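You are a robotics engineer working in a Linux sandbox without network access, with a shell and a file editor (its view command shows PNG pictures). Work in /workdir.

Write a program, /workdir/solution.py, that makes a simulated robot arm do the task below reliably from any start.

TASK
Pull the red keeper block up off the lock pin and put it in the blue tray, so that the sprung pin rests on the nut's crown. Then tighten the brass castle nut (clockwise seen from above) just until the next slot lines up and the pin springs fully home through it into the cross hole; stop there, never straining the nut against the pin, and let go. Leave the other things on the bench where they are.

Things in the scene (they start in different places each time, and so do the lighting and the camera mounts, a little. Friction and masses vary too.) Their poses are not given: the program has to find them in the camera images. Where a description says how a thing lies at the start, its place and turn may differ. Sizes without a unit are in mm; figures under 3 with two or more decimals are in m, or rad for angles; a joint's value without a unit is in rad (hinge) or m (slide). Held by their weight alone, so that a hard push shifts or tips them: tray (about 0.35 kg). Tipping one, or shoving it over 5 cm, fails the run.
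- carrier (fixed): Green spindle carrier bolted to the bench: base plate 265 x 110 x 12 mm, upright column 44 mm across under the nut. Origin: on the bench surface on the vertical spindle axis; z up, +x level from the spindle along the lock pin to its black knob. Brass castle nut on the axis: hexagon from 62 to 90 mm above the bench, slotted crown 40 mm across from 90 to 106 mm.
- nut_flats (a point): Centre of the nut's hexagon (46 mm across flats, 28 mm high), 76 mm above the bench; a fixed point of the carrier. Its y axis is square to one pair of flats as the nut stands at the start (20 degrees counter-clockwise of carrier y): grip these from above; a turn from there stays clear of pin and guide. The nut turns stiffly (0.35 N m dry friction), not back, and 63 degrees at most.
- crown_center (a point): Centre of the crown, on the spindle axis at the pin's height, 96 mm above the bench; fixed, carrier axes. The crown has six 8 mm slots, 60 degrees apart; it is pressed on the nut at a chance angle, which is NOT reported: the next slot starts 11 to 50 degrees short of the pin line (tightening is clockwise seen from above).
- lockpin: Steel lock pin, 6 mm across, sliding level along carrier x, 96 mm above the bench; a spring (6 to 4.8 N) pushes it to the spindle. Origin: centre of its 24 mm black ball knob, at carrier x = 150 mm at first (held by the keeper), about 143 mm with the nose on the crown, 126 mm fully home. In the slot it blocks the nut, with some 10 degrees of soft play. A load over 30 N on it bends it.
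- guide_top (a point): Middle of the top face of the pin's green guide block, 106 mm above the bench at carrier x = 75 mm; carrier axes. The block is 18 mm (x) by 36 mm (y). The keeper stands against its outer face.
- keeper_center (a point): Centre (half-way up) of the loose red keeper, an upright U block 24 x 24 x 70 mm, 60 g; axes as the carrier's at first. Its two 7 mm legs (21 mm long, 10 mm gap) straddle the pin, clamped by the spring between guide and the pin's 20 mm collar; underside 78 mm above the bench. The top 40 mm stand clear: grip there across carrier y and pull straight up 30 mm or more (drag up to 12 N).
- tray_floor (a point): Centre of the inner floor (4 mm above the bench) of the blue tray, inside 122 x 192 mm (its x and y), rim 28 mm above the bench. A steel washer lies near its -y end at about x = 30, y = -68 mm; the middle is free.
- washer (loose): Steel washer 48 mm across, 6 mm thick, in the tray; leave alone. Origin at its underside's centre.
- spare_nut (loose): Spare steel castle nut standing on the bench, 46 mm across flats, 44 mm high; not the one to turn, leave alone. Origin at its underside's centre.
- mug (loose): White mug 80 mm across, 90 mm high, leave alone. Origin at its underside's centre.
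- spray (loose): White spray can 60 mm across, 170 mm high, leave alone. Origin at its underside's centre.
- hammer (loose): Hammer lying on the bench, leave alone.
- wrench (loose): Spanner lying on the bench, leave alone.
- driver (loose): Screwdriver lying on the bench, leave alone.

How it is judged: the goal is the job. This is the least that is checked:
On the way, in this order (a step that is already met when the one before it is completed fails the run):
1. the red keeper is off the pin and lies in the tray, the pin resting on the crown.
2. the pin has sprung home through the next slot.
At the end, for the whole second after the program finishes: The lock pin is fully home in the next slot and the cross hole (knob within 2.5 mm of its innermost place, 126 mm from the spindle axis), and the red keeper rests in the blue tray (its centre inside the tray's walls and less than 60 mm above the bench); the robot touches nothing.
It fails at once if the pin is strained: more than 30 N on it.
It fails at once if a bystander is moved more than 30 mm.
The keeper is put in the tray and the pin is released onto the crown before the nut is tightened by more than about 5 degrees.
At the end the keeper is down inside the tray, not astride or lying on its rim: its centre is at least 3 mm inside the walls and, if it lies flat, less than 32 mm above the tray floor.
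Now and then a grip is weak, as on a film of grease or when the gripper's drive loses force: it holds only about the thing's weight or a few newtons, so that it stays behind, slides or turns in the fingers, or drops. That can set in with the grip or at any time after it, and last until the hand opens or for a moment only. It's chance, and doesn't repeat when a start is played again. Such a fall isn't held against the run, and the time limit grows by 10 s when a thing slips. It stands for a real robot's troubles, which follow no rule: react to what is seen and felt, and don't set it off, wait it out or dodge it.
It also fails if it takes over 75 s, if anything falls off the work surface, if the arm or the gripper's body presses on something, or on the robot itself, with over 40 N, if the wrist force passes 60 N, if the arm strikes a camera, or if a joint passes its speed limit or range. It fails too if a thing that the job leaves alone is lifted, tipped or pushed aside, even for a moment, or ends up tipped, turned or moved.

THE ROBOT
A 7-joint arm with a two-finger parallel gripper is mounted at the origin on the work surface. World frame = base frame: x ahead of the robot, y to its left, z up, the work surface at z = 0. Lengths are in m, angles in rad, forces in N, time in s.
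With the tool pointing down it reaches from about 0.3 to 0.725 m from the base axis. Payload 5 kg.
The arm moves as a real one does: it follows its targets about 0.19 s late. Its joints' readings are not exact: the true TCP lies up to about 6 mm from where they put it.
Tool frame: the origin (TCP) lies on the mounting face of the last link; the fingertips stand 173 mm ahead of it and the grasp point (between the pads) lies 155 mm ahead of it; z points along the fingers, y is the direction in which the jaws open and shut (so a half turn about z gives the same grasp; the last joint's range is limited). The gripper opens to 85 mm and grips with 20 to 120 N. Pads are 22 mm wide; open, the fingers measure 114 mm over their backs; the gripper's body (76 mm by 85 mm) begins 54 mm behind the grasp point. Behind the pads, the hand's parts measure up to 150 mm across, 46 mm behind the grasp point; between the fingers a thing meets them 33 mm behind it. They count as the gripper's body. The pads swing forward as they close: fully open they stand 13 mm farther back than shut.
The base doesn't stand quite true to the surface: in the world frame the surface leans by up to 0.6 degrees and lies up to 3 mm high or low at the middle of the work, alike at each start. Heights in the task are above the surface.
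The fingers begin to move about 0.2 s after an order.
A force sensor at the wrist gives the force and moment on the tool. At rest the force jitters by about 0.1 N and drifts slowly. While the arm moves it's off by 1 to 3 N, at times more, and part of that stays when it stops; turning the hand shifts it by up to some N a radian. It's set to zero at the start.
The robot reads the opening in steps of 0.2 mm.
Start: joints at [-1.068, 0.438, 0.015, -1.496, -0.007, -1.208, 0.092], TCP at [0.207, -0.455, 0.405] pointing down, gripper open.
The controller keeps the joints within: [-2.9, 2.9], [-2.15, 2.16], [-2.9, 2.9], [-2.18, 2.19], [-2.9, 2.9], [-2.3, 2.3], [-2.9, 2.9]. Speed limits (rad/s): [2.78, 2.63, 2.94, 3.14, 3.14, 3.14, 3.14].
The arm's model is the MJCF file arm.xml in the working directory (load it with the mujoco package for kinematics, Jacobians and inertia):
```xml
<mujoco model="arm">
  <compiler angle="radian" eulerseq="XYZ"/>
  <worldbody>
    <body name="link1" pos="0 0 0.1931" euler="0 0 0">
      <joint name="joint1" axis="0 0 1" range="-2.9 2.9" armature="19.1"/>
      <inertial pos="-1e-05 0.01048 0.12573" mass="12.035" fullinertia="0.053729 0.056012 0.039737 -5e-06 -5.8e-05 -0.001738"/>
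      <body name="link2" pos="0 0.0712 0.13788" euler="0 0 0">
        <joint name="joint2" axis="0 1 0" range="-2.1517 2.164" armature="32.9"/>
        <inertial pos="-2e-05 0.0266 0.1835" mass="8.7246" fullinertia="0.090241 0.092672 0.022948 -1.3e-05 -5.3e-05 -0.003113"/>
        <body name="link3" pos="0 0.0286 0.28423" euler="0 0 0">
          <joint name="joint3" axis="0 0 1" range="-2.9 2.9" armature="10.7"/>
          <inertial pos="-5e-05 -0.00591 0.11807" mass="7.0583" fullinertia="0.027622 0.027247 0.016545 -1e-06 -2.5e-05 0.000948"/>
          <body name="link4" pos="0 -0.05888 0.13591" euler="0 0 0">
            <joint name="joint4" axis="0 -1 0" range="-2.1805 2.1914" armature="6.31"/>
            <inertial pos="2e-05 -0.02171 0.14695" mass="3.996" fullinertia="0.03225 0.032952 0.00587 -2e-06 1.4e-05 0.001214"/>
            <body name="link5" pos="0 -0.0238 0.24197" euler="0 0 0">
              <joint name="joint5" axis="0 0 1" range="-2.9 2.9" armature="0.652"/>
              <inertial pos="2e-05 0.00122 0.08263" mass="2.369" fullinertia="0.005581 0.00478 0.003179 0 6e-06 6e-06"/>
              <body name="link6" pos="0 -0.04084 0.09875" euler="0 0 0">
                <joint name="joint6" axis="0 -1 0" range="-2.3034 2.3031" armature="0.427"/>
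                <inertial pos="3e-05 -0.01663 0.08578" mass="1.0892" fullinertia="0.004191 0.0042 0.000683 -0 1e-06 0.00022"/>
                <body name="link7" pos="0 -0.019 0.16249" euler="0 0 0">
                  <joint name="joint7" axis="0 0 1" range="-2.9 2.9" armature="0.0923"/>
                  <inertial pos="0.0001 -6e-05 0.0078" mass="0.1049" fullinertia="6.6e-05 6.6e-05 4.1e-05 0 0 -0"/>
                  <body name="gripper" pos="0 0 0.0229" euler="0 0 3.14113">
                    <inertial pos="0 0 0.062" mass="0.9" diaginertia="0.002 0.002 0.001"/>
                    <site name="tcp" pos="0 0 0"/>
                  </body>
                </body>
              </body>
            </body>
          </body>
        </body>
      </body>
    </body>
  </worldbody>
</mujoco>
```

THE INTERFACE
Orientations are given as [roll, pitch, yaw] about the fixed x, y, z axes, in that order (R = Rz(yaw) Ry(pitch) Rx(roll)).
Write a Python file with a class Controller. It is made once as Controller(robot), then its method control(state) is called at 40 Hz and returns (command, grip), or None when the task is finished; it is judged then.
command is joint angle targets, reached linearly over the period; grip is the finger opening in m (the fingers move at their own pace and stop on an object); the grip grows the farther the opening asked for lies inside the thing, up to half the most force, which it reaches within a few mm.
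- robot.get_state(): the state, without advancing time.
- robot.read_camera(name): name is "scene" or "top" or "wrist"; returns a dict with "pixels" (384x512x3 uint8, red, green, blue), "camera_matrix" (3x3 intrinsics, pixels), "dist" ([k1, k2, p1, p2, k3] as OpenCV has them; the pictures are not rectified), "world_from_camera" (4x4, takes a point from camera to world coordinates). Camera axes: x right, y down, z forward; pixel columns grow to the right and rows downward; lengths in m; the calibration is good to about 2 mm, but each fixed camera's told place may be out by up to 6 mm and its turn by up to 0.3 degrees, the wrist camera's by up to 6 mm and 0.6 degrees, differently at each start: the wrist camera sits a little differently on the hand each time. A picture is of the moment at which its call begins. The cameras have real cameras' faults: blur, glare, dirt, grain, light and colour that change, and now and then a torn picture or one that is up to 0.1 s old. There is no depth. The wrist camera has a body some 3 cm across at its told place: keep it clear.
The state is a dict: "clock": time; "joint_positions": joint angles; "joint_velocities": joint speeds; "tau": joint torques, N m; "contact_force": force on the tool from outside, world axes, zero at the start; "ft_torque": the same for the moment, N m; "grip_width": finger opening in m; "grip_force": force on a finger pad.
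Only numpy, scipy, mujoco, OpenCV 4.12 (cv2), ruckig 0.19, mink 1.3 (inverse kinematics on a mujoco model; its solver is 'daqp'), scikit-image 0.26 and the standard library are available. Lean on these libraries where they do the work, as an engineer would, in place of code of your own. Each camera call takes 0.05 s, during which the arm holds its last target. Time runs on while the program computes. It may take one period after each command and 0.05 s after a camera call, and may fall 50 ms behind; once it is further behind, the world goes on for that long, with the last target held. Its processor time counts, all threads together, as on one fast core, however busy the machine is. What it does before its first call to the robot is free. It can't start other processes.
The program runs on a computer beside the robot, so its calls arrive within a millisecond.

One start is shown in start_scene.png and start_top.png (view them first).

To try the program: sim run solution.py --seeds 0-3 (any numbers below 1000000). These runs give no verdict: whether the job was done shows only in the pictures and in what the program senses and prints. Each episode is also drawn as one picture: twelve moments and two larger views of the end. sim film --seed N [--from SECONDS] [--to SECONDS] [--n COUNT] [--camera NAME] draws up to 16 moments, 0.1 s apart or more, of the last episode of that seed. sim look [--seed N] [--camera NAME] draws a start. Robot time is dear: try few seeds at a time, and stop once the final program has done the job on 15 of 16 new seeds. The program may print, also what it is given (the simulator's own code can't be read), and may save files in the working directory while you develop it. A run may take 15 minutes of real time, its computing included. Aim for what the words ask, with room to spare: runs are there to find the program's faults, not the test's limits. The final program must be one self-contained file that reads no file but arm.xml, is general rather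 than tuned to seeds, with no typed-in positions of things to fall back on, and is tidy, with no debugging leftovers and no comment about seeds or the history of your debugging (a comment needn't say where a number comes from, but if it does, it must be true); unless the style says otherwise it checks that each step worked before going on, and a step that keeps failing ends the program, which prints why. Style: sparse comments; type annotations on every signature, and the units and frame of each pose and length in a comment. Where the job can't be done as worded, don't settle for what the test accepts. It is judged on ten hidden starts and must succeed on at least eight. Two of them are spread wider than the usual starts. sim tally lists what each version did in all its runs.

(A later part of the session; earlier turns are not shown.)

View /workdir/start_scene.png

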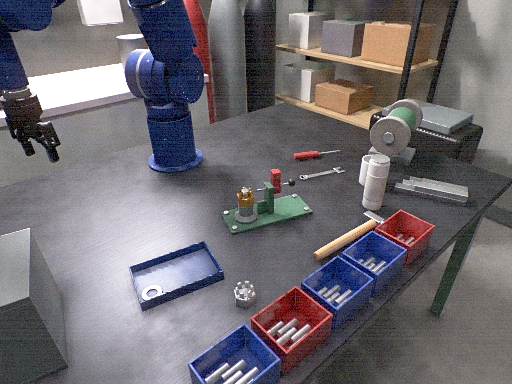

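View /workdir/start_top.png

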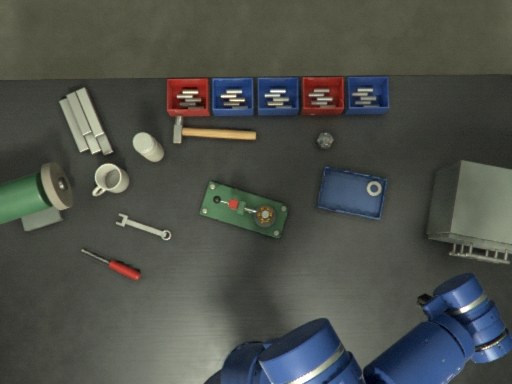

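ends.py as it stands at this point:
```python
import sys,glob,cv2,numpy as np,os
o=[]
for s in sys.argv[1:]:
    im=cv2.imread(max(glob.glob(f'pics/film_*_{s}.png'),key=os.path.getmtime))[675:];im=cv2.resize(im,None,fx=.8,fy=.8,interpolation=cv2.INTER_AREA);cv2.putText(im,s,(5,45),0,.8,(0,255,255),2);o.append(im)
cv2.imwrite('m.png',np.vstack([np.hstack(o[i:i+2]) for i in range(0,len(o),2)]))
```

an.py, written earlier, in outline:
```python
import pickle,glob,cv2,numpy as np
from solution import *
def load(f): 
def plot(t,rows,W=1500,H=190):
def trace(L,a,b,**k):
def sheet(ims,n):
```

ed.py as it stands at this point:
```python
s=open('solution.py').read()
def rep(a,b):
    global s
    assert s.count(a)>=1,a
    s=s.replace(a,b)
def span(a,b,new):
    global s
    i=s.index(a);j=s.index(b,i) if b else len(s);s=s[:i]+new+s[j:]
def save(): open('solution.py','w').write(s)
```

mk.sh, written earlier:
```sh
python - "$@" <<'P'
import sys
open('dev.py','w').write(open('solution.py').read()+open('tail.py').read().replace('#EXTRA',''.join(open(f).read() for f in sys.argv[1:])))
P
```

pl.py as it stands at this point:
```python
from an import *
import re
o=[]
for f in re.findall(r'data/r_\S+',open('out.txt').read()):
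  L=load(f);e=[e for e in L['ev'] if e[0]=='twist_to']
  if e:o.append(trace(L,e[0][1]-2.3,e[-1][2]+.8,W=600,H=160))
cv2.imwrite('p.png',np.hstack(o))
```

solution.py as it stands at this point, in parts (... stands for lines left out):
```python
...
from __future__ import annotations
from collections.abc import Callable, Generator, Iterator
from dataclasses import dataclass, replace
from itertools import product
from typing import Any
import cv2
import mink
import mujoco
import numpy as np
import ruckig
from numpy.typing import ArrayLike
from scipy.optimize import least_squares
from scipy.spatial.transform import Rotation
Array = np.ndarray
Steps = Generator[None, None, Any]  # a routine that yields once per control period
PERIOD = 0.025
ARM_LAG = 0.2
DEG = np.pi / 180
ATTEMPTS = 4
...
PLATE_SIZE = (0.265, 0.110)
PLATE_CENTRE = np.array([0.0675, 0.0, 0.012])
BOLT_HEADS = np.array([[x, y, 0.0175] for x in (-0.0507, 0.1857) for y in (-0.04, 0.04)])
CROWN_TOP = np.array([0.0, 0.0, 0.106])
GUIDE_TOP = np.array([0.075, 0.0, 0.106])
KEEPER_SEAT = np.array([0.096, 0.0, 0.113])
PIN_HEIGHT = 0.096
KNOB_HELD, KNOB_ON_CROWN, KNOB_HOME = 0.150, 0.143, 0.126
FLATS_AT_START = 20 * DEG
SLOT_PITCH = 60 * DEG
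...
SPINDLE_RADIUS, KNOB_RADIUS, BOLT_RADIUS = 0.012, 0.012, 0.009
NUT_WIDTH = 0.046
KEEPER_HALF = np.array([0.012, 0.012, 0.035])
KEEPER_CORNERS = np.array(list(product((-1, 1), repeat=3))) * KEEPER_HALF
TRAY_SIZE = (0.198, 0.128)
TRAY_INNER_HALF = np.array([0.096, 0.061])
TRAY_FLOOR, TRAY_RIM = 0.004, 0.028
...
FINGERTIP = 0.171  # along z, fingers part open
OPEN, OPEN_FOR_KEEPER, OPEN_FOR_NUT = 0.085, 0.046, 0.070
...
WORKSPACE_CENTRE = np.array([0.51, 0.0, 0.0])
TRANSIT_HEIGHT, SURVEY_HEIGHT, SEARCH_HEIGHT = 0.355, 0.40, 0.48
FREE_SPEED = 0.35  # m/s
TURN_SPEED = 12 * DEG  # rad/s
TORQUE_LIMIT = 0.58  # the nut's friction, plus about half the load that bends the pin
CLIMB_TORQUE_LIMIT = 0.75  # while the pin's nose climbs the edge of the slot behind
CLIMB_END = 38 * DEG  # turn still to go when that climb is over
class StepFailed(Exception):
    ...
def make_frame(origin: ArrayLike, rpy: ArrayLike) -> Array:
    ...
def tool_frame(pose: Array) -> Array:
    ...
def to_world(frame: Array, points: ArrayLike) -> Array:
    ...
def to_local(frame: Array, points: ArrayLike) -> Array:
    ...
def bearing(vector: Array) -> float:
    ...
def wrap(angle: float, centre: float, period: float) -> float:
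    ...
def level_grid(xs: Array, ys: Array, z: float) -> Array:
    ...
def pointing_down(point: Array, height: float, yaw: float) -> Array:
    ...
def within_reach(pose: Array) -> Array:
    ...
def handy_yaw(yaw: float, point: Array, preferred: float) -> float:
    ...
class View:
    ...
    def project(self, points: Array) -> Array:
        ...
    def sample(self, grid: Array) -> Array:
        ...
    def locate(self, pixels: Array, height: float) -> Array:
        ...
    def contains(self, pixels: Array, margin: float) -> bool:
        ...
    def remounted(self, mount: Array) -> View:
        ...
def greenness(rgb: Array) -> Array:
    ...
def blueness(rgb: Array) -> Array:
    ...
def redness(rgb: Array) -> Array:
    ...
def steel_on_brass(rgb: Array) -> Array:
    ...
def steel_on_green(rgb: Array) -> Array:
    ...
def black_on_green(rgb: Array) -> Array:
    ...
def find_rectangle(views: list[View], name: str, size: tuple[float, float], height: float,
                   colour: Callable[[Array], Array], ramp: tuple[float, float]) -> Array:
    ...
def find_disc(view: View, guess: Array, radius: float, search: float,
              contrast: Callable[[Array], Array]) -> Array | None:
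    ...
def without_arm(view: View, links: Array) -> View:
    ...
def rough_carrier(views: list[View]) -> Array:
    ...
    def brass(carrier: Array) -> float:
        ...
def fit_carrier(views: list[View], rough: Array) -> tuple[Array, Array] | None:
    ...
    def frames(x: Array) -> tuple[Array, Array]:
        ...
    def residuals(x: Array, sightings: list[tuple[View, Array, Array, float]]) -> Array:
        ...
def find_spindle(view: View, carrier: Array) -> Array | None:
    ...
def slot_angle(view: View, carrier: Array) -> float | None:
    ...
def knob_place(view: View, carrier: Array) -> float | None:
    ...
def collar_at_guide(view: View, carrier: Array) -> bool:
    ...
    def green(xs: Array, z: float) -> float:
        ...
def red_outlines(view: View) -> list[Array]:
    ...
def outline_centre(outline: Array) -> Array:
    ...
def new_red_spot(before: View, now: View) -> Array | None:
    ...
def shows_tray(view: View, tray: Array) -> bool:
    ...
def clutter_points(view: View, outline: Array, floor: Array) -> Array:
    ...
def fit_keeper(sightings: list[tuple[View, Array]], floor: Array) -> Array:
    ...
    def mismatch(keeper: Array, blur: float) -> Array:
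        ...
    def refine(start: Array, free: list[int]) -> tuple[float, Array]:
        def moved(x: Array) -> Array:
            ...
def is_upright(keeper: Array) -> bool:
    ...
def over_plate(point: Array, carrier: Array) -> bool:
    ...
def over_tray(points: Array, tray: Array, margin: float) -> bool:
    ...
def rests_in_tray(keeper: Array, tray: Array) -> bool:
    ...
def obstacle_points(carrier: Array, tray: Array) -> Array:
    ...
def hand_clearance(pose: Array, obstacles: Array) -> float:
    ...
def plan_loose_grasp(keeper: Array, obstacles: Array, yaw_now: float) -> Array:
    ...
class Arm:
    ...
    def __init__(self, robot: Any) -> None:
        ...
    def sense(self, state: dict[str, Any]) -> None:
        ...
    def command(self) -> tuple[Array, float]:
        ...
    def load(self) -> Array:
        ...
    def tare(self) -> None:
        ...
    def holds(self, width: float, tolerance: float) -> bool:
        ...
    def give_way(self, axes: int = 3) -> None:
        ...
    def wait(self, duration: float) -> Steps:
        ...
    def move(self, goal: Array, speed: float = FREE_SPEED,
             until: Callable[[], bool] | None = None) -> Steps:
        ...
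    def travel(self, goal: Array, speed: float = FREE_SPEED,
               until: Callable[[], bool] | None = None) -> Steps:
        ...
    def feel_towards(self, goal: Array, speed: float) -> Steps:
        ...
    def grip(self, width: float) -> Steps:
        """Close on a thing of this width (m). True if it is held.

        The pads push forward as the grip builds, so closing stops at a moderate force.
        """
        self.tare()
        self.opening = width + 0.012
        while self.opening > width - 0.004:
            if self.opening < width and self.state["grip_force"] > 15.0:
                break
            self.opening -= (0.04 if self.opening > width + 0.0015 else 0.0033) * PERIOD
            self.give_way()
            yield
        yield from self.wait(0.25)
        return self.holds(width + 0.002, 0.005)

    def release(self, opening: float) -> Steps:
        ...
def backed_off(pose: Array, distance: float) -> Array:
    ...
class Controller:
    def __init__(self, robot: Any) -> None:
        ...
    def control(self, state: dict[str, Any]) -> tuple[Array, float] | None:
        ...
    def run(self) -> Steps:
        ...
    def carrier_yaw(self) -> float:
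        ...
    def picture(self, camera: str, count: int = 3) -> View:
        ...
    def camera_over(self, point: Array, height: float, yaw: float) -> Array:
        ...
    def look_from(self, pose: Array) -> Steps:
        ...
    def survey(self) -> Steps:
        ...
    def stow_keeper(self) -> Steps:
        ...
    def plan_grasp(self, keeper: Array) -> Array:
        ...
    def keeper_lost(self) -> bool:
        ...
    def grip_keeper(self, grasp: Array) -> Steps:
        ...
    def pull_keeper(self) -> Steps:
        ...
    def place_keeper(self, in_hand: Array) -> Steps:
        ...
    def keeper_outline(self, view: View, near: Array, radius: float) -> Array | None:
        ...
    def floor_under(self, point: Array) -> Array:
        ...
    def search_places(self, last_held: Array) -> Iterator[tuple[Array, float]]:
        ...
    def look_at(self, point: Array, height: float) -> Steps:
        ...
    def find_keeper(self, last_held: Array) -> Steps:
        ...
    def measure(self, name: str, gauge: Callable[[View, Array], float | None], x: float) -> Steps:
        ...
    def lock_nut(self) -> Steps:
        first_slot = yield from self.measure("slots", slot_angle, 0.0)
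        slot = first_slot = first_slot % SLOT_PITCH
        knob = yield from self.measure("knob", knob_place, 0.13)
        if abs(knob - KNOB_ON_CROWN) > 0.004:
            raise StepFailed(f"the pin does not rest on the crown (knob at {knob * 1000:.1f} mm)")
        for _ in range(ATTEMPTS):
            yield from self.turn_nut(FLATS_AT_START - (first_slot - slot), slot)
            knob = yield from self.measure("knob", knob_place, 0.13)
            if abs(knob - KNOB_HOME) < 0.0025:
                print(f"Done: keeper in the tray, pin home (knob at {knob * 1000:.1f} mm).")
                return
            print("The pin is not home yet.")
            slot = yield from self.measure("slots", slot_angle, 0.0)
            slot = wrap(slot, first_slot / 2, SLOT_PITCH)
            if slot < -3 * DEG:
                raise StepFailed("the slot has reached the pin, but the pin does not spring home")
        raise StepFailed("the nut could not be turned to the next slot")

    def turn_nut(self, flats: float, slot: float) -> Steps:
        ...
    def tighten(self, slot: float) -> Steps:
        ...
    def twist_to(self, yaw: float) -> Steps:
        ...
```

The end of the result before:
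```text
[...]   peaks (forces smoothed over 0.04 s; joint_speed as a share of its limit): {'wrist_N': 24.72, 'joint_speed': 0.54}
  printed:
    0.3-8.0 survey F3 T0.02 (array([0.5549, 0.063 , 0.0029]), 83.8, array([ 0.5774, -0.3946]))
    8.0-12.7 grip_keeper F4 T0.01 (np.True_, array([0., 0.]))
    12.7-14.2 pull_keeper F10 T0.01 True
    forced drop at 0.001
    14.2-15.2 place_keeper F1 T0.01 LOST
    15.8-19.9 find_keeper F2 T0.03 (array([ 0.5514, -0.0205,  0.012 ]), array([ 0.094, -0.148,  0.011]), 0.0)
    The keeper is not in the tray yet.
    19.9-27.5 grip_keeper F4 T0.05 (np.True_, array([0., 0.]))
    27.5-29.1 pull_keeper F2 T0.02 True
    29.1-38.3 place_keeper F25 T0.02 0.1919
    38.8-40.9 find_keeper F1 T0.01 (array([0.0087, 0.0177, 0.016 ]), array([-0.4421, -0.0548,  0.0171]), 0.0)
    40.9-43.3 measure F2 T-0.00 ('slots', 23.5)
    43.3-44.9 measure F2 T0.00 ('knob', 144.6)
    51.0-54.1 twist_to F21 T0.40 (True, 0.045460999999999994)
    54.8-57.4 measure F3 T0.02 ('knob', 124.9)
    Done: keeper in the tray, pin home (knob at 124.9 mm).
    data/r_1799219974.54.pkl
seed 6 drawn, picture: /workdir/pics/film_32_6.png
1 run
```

```bash
cd /workdir; md5sum solution.py; sim run solution.py --seeds 300-307 | grep -v drawn; python ends.py $(seq 300 307)
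```

View /workdir/m.png

```text
677776ef70557956d9aff5b4d808af51  solution.py
seed 300: ran (40.23 s, 0.91 s of it while the program computed)
  peaks (forces smoothed over 0.04 s; joint_speed as a share of its limit): {'wrist_N': 25.97, 'joint_speed': 0.5}
  printed:
    Done: keeper in the tray, pin home (knob at 126.2 mm).
seed 301: ran (41.0 s, 1.12 s of it while the program computed)
  peaks (forces smoothed over 0.04 s; joint_speed as a share of its limit): {'wrist_N': 34.14, 'joint_speed': 0.5}
  printed:
    Done: keeper in the tray, pin home (knob at 126.6 mm).
seed 302: ran (39.98 s, 1.02 s of it while the program computed)
  peaks (forces smoothed over 0.04 s; joint_speed as a share of its limit): {'wrist_N': 37.24, 'joint_speed': 0.5}
  printed:
    Done: keeper in the tray, pin home (knob at 126.5 mm).
seed 303: ran (41.35 s, 0.92 s of it while the program computed)
  peaks (forces smoothed over 0.04 s; joint_speed as a share of its limit): {'wrist_N': 29.55, 'joint_speed': 0.5}
  printed:
    Done: keeper in the tray, pin home (knob at 125.2 mm).
seed 304: ran (41.24 s, 0.82 s of it while the program computed)
  peaks (forces smoothed over 0.04 s; joint_speed as a share of its limit): {'wrist_N': 30.85, 'joint_speed': 0.5}
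  printed:
    Done: keeper in the tray, pin home (knob at 126.0 mm).
seed 305: ran (42.73 s, 0.93 s of it while the program computed)
  peaks (forces smoothed over 0.04 s; joint_speed as a share of its limit): {'wrist_N': 22.47, 'joint_speed': 0.5}
  printed:
    Done: keeper in the tray, pin home (knob at 127.9 mm).
seed 306: ran (41.96 s, 0.86 s of it while the program computed)
  peaks (forces smoothed over 0.04 s; joint_speed as a share of its limit): {'wrist_N': 28.0, 'joint_speed': 0.5}
  printed:
    Done: keeper in the tray, pin home (knob at 126.0 mm).
seed 307: ran (41.15 s, 0.92 s of it while the program computed)
  peaks (forces smoothed over 0.04 s; joint_speed as a share of its limit): {'wrist_N': 42.09, 'joint_speed': 0.5}
  printed:
    Done: keeper in the tray, pin home (knob at 128.2 mm).
8 run
```

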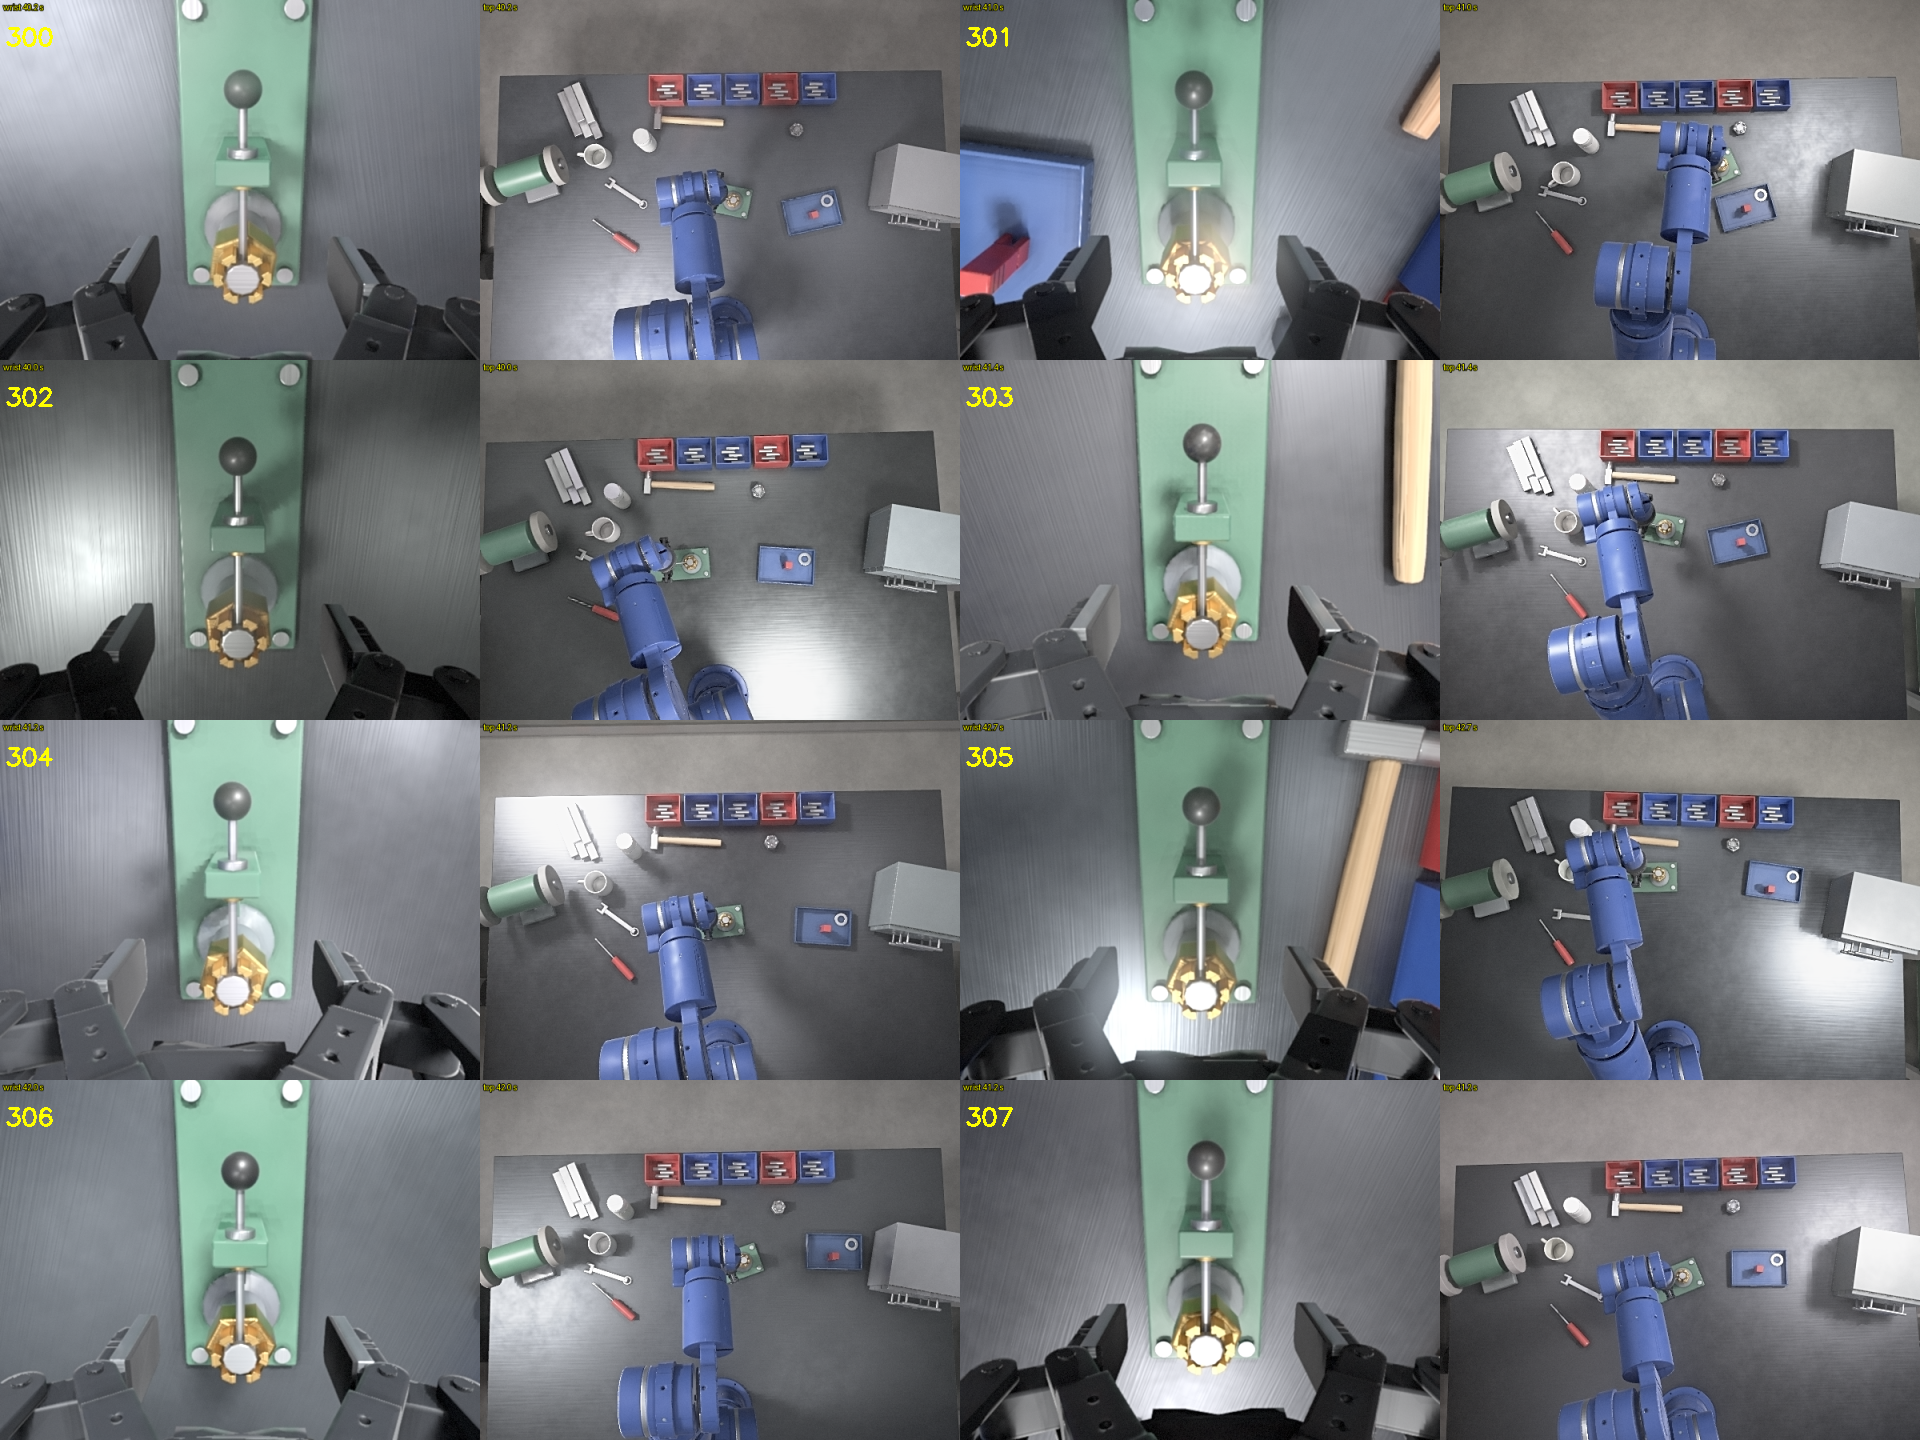

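```bash
cd /workdir; sh mk.sh; sim run dev.py --seeds 307 | tee out.txt; python pl.py; python -c "
from an import *
import re
L=load(re.findall(r'data/r_\S+',open('out.txt').read())[0]);C=L['carrier'];o=[]
print(L['mount'][:3,3]*1e3,Rotation.from_matrix(L['mount'][:3,:3]).as_rotvec()/DEG,C[2,:2]/DEG)
for i in (3,4,5,-4,-3,-2,-1):
  v=L['V'][i];v=v.remounted(L['mount']) if i>0 else v;im=v.pixels.astype('uint8');s=find_spindle(v,C);print(None if s is None else to_local(C,s[:3,3])*1e3)
  for q in [CROWN_TOP,[.126,0,.096],[.143,0,.096],[.15,0,.096],[.084,.018,.106],[.066,.018,.106],*BOLT_HEADS]: cv2.circle(im,v.project(to_world(C,q)).round().astype(int).tolist(),1,(255,0,255),-1)
  o.append(im)
cv2.imwrite('m.png',sheet(o,4))"
```

View /workdir/m.png

View /workdir/p.png

```text
seed 307: ran (40.78 s, 0.93 s of it while the program computed)
  peaks (forces smoothed over 0.04 s; joint_speed as a share of its limit): {'wrist_N': 41.5, 'joint_speed': 0.5}
  printed:
    0.3-7.8 survey F2 T0.05 (array([ 0.4989,  0.0005, -0.0004]), 111.4, array([ 0.5194, -0.2728]))
    7.8-12.6 grip_keeper F8 T0.05 (np.True_, array([0., 0.]))
    12.6-14.2 pull_keeper F10 T0.01 True
    14.2-21.3 place_keeper F26 T0.01 0.2209
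    21.8-23.8 find_keeper F2 T0.01 (array([-0.0021,  0.0003,  0.039 ]), array([-0.2634,  0.082 ,  0.0403]), 1.0)
    23.8-25.7 measure F2 T0.02 ('slots', 41.2)
    25.7-27.3 measure F2 T0.02 ('knob', 146.4)
    31.9-36.4 twist_to F42 T0.41 (True, 0.045460999999999994)
    37.1-39.3 measure F2 T0.01 ('knob', 128.2)
    Done: keeper in the tray, pin home (knob at 128.2 mm).
    data/r_1799220411.21.pkl
seed 307 drawn, picture: /workdir/pics/film_41_307.png
1 run
[-3.6   1.78  0.2 ] [-0.19 -0.22  0.  ] [ 0.25 -0.07]
[ 0. -0. -0.]
[-0.65 -0.28  0.  ]
[-0.93  0.37  0.  ]
[ 0.18  0.47 -0.  ]
[-1.4   0.55  0.01]
[-2.33  0.91  0.01]
[-0.93  0.37  0.  ]
```

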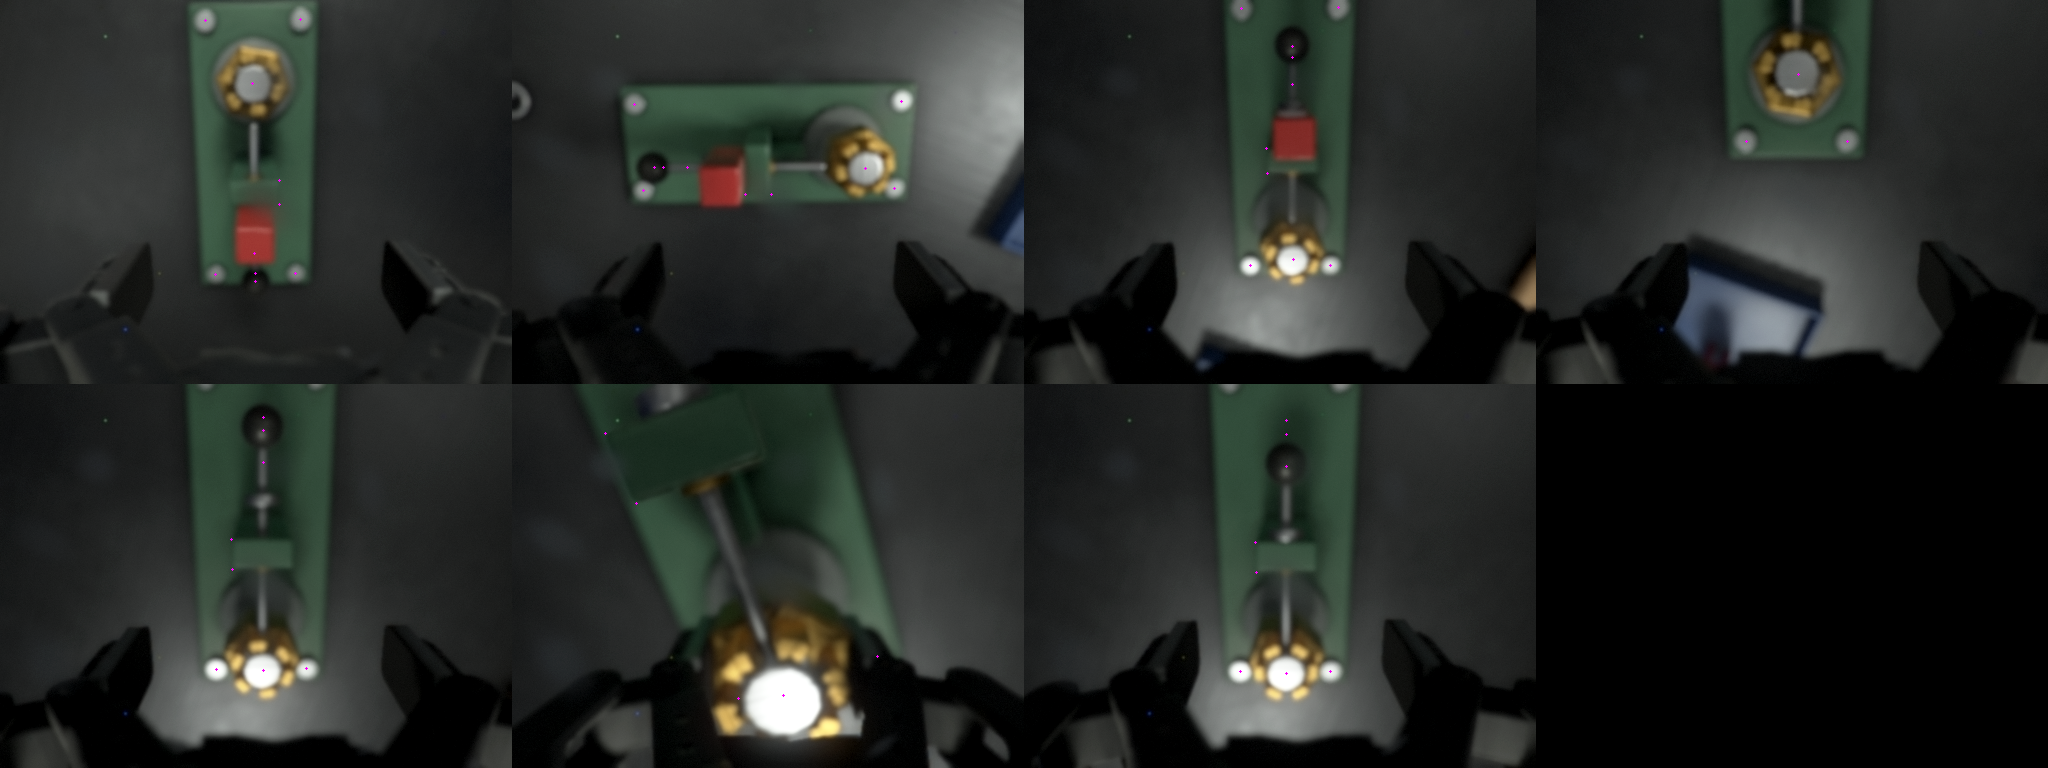

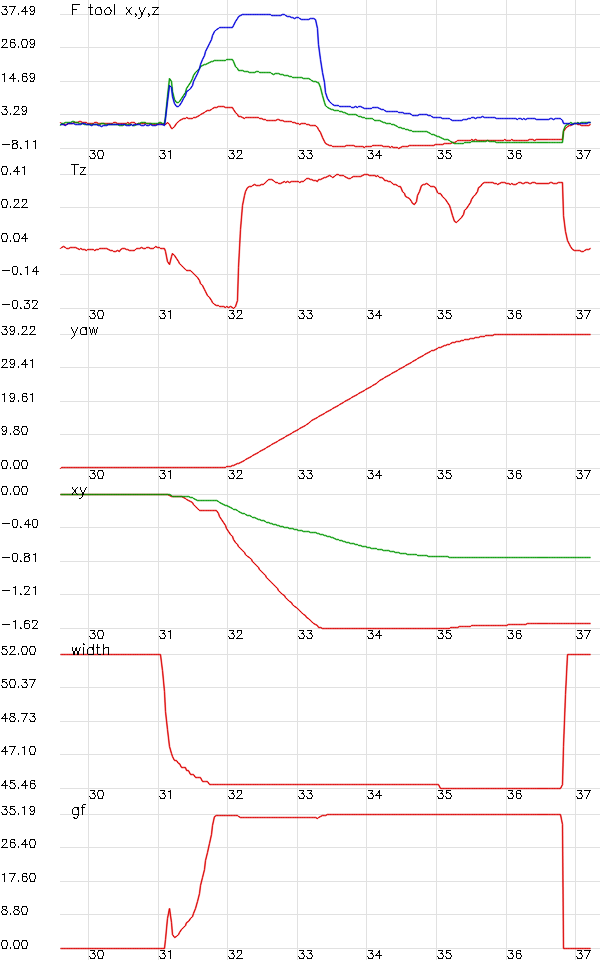

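```bash
cd /workdir; python - <<'E'
from ed import *
rep('''        knob = yield from self.measure("knob", knob_place, 0.13)
        if abs(knob - KNOB_ON_CROWN) > 0.004:
            raise StepFailed(f"the pin does not rest on the crown (knob at {knob * 1000:.1f} mm)")
''','''        resting = yield from self.measure("knob", knob_place, 0.13)
        if abs(resting - KNOB_ON_CROWN) > 0.0055:
            raise StepFailed(f"the pin is not on the crown (knob at {resting * 1000:.1f} mm)")
''')
rep('''            if abs(knob - KNOB_HOME) < 0.0025:
                print(f"Done: keeper in the tray, pin home (knob at {knob * 1000:.1f} mm).")
''','''            # Light can shift both readings alike, so the pin's full stroke also shows it home.
            if knob < KNOB_HOME + 0.0025 or resting - knob > KNOB_ON_CROWN - KNOB_HOME:
                print("Done: keeper in the tray, pin home "
                      f"(knob from {resting * 1000:.1f} to {knob * 1000:.1f} mm).")
''')
rep('self.state["grip_force"] > 15.0','self.state["grip_force"] > 10.0')
save()
E
md5sum solution.py; sim run solution.py --seeds 400-407 | grep -v drawn; python ends.py $(seq 400 407)
```

View /workdir/m.png

```text
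45de4175b0e7e7aed0b7d60ca8440523  solution.py
seed 400: ran (39.5 s, 0.97 s of it while the program computed)
  peaks (forces smoothed over 0.04 s; joint_speed as a share of its limit): {'wrist_N': 26.22, 'joint_speed': 0.5}
  printed:
    Done: keeper in the tray, pin home (knob from 144.5 to 125.3 mm).
seed 401: ran (43.36 s, 0.96 s of it while the program computed)
  peaks (forces smoothed over 0.04 s; joint_speed as a share of its limit): {'wrist_N': 36.78, 'joint_speed': 0.5}
  printed:
    Done: keeper in the tray, pin home (knob from 145.4 to 127.6 mm).
seed 402: ran (41.78 s, 0.98 s of it while the program computed)
  peaks (forces smoothed over 0.04 s; joint_speed as a share of its limit): {'wrist_N': 39.52, 'joint_speed': 0.5}
  printed:
    Done: keeper in the tray, pin home (knob from 144.3 to 126.5 mm).
seed 403: ran (41.16 s, 0.91 s of it while the program computed)
  peaks (forces smoothed over 0.04 s; joint_speed as a share of its limit): {'wrist_N': 36.34, 'joint_speed': 0.5}
  printed:
    The keeper touched down early: it has slid in the fingers.
    Done: keeper in the tray, pin home (knob from 143.1 to 126.5 mm).
seed 404: ran (45.48 s, 0.81 s of it while the program computed)
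  peaks (forces smoothed over 0.04 s; joint_speed as a share of its limit): {'wrist_N': 24.77, 'joint_speed': 0.5}
  printed:
    Done: keeper in the tray, pin home (knob from 143.5 to 125.5 mm).
seed 405: ran (41.23 s, 0.92 s of it while the program computed)
  peaks (forces smoothed over 0.04 s; joint_speed as a share of its limit): {'wrist_N': 20.97, 'joint_speed': 0.5}
  printed:
    Done: keeper in the tray, pin home (knob from 143.9 to 126.3 mm).
seed 406: ran (38.95 s, 0.75 s of it while the program computed)
  peaks (forces smoothed over 0.04 s; joint_speed as a share of its limit): {'wrist_N': 26.81, 'joint_speed': 0.5}
  printed:
    Done: keeper in the tray, pin home (knob from 144.0 to 126.5 mm).
seed 407: ran (41.72 s, 0.92 s of it while the program computed)
  peaks (forces smoothed over 0.04 s; joint_speed as a share of its limit): {'wrist_N': 28.12, 'joint_speed': 0.5}
  printed:
    Done: keeper in the tray, pin home (knob from 144.5 to 126.5 mm).
8 run
```

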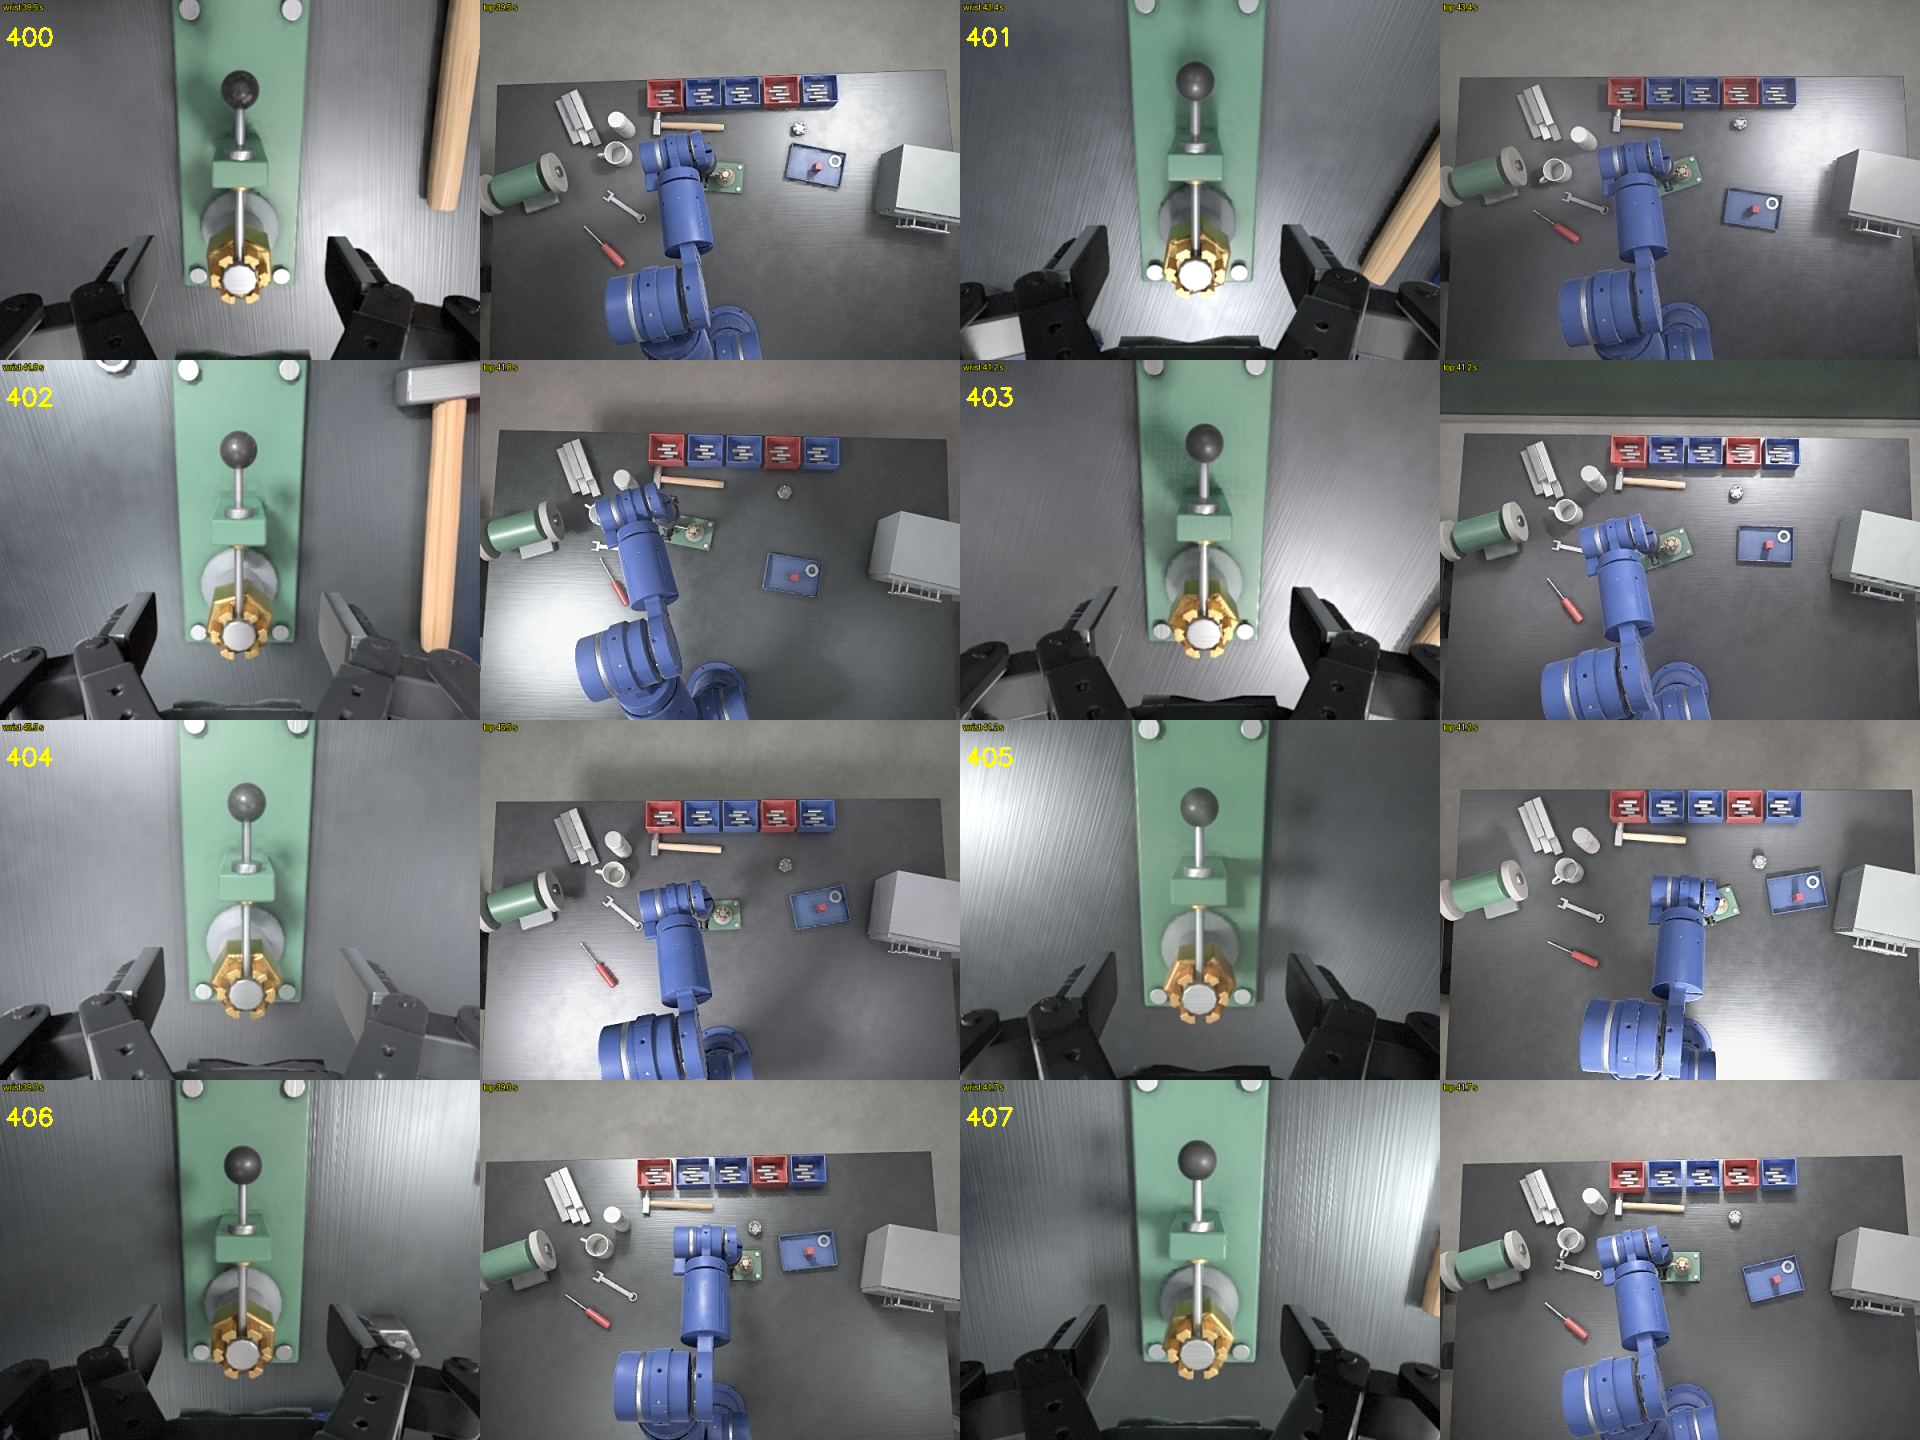

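```bash
cd /workdir; sim run solution.py --seeds 408-415 | grep -v drawn; python ends.py $(seq 408 415); md5sum solution.py; sim tally | tail -30; python - <<'E'
import ast,re
s=open('solution.py').read();t=ast.parse(s)
print([n.name for n in ast.walk(t) if isinstance(n,ast.FunctionDef) and (n.returns is None or any(a.annotation is None and a.arg!='self' for a in n.args.args) or len(re.findall(r'\b'+n.name+r'\b',s))<2)],[c for c in set(re.findall(r'\b[A-Z][A-Z_]{3,}\b',s)) if s.count(c)<2],len(s.splitlines()))
E
```

View /workdir/m.png

```text
seed 408: ran (38.33 s, 0.88 s of it while the program computed)
  peaks (forces smoothed over 0.04 s; joint_speed as a share of its limit): {'wrist_N': 27.71, 'joint_speed': 0.56}
  printed:
    Done: keeper in the tray, pin home (knob from 143.4 to 125.9 mm).
seed 409: ran (40.69 s, 0.94 s of it while the program computed)
  peaks (forces smoothed over 0.04 s; joint_speed as a share of its limit): {'wrist_N': 29.25, 'joint_speed': 0.5}
  printed:
    Done: keeper in the tray, pin home (knob from 143.7 to 125.7 mm).
seed 410: ran (40.68 s, 0.93 s of it while the program computed)
  peaks (forces smoothed over 0.04 s; joint_speed as a share of its limit): {'wrist_N': 21.68, 'joint_speed': 0.5}
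  printed:
    Done: keeper in the tray, pin home (knob from 144.0 to 126.0 mm).
seed 411: ran (40.82 s, 0.92 s of it while the program computed)
  peaks (forces smoothed over 0.04 s; joint_speed as a share of its limit): {'wrist_N': 20.32, 'joint_speed': 0.5}
  printed:
    Done: keeper in the tray, pin home (knob from 144.9 to 127.0 mm).
seed 412: ran (38.74 s, 0.84 s of it while the program computed)
  peaks (forces smoothed over 0.04 s; joint_speed as a share of its limit): {'wrist_N': 33.85, 'joint_speed': 0.53}
  printed:
    Done: keeper in the tray, pin home (knob from 144.5 to 126.3 mm).
seed 413: ran (40.98 s, 0.96 s of it while the program computed)
  peaks (forces smoothed over 0.04 s; joint_speed as a share of its limit): {'wrist_N': 41.22, 'joint_speed': 0.5}
  printed:
    Done: keeper in the tray, pin home (knob from 144.1 to 126.4 mm).
seed 414: ran (39.91 s, 0.93 s of it while the program computed)
  peaks (forces smoothed over 0.04 s; joint_speed as a share of its limit): {'wrist_N': 33.44, 'joint_speed': 0.5}
  printed:
    Done: keeper in the tray, pin home (knob from 143.0 to 125.5 mm).
seed 415: ran (38.51 s, 1.03 s of it while the program computed)
  peaks (forces smoothed over 0.04 s; joint_speed as a share of its limit): {'wrist_N': 21.74, 'joint_speed': 0.5}
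  printed:
    Done: keeper in the tray, pin home (knob from 144.0 to 126.5 mm).
8 run
45de4175b0e7e7aed0b7d60ca8440523  solution.py
versions 1-3: 6 runs
version 4, dev.py: 3 runs, on seeds 3-5; peak wrist force 47 N, highest fall 0 mm, largest shift of a thing to be left alone 0 mm
version 5, dev.py: 3 runs, on seeds 4-5,134; peak wrist force 36 N, highest fall 0 mm, largest shift of a thing to be left alone 0 mm
version 6, dev.py: 4 runs, on seeds 6-9; peak wrist force 66 N, highest fall 111 mm, largest shift of a thing to be left alone 0 mm
version 7, dev.py: 3 runs, on seeds 6-8; peak wrist force 51 N, highest fall 124 mm, largest shift of a thing to be left alone 7 mm
version 8, dev.py: 2 runs, on seeds 10-11; peak wrist force 34 N, highest fall 0 mm, largest shift of a thing to be left alone 0 mm
version 9, dev.py: 3 runs, on seeds 6-8; peak wrist force 35 N, highest fall 150 mm, largest shift of a thing to be left alone 2 mm
version 10, dev.py: 1 runs, on seeds 11; peak wrist force 24 N, highest fall 0 mm, largest shift of a thing to be left alone 0 mm
version 11, solution.py: 6 runs, on seeds 200-205; peak wrist force 35 N, highest fall 0 mm, largest shift of a thing to be left alone 0 mm
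version 12, dev.py: 1 runs, on seeds 6; peak wrist force 25 N, highest fall 77 mm, largest shift of a thing to be left alone 2 mm
version 13, solution.py: 8 runs, on seeds 300-307; peak wrist force 42 N, highest fall 0 mm, largest shift of a thing to be left alone 0 mm
version 14, dev.py: 1 runs, on seeds 307; peak wrist force 42 N, highest fall 0 mm, largest shift of a thing to be left alone 0 mm
version 15, solution.py as it stands: 16 runs, on seeds 400-415; peak wrist force 41 N, highest fall 0 mm, largest shift of a thing to be left alone 0 mm
[] ['RETR_EXTERNAL', 'CHAIN_APPROX_SIMPLE', 'INTER_LINEAR', 'BORDER_REPLICATE', 'FILLED', 'TM_CCOEFF_NORMED', 'MORPH_OPEN', 'MORPH_TOPHAT', 'MORPH_CLOSE'] 908
```

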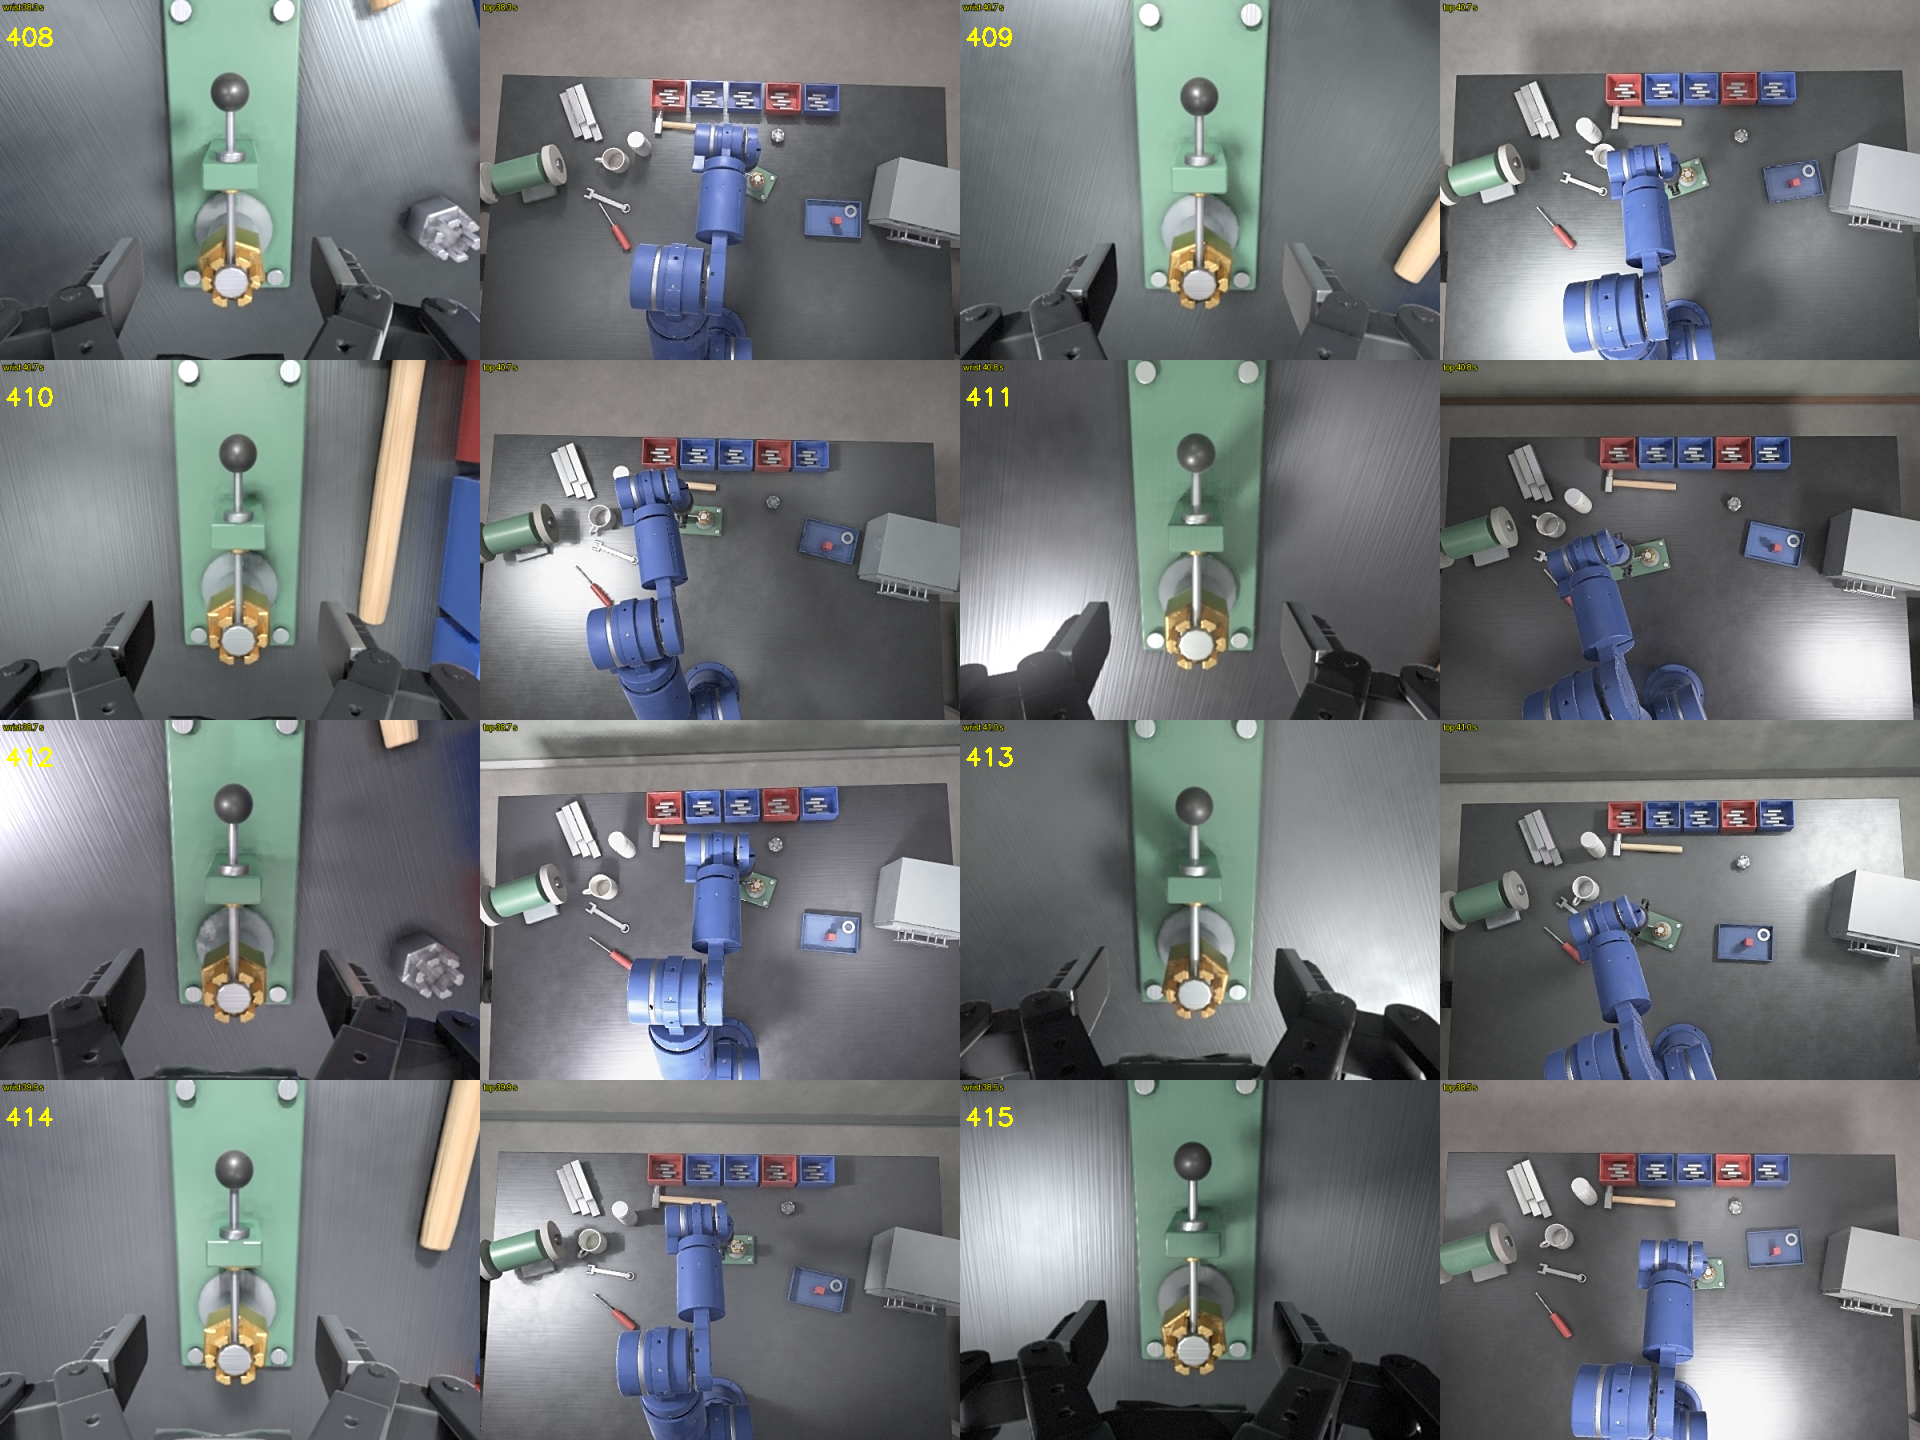

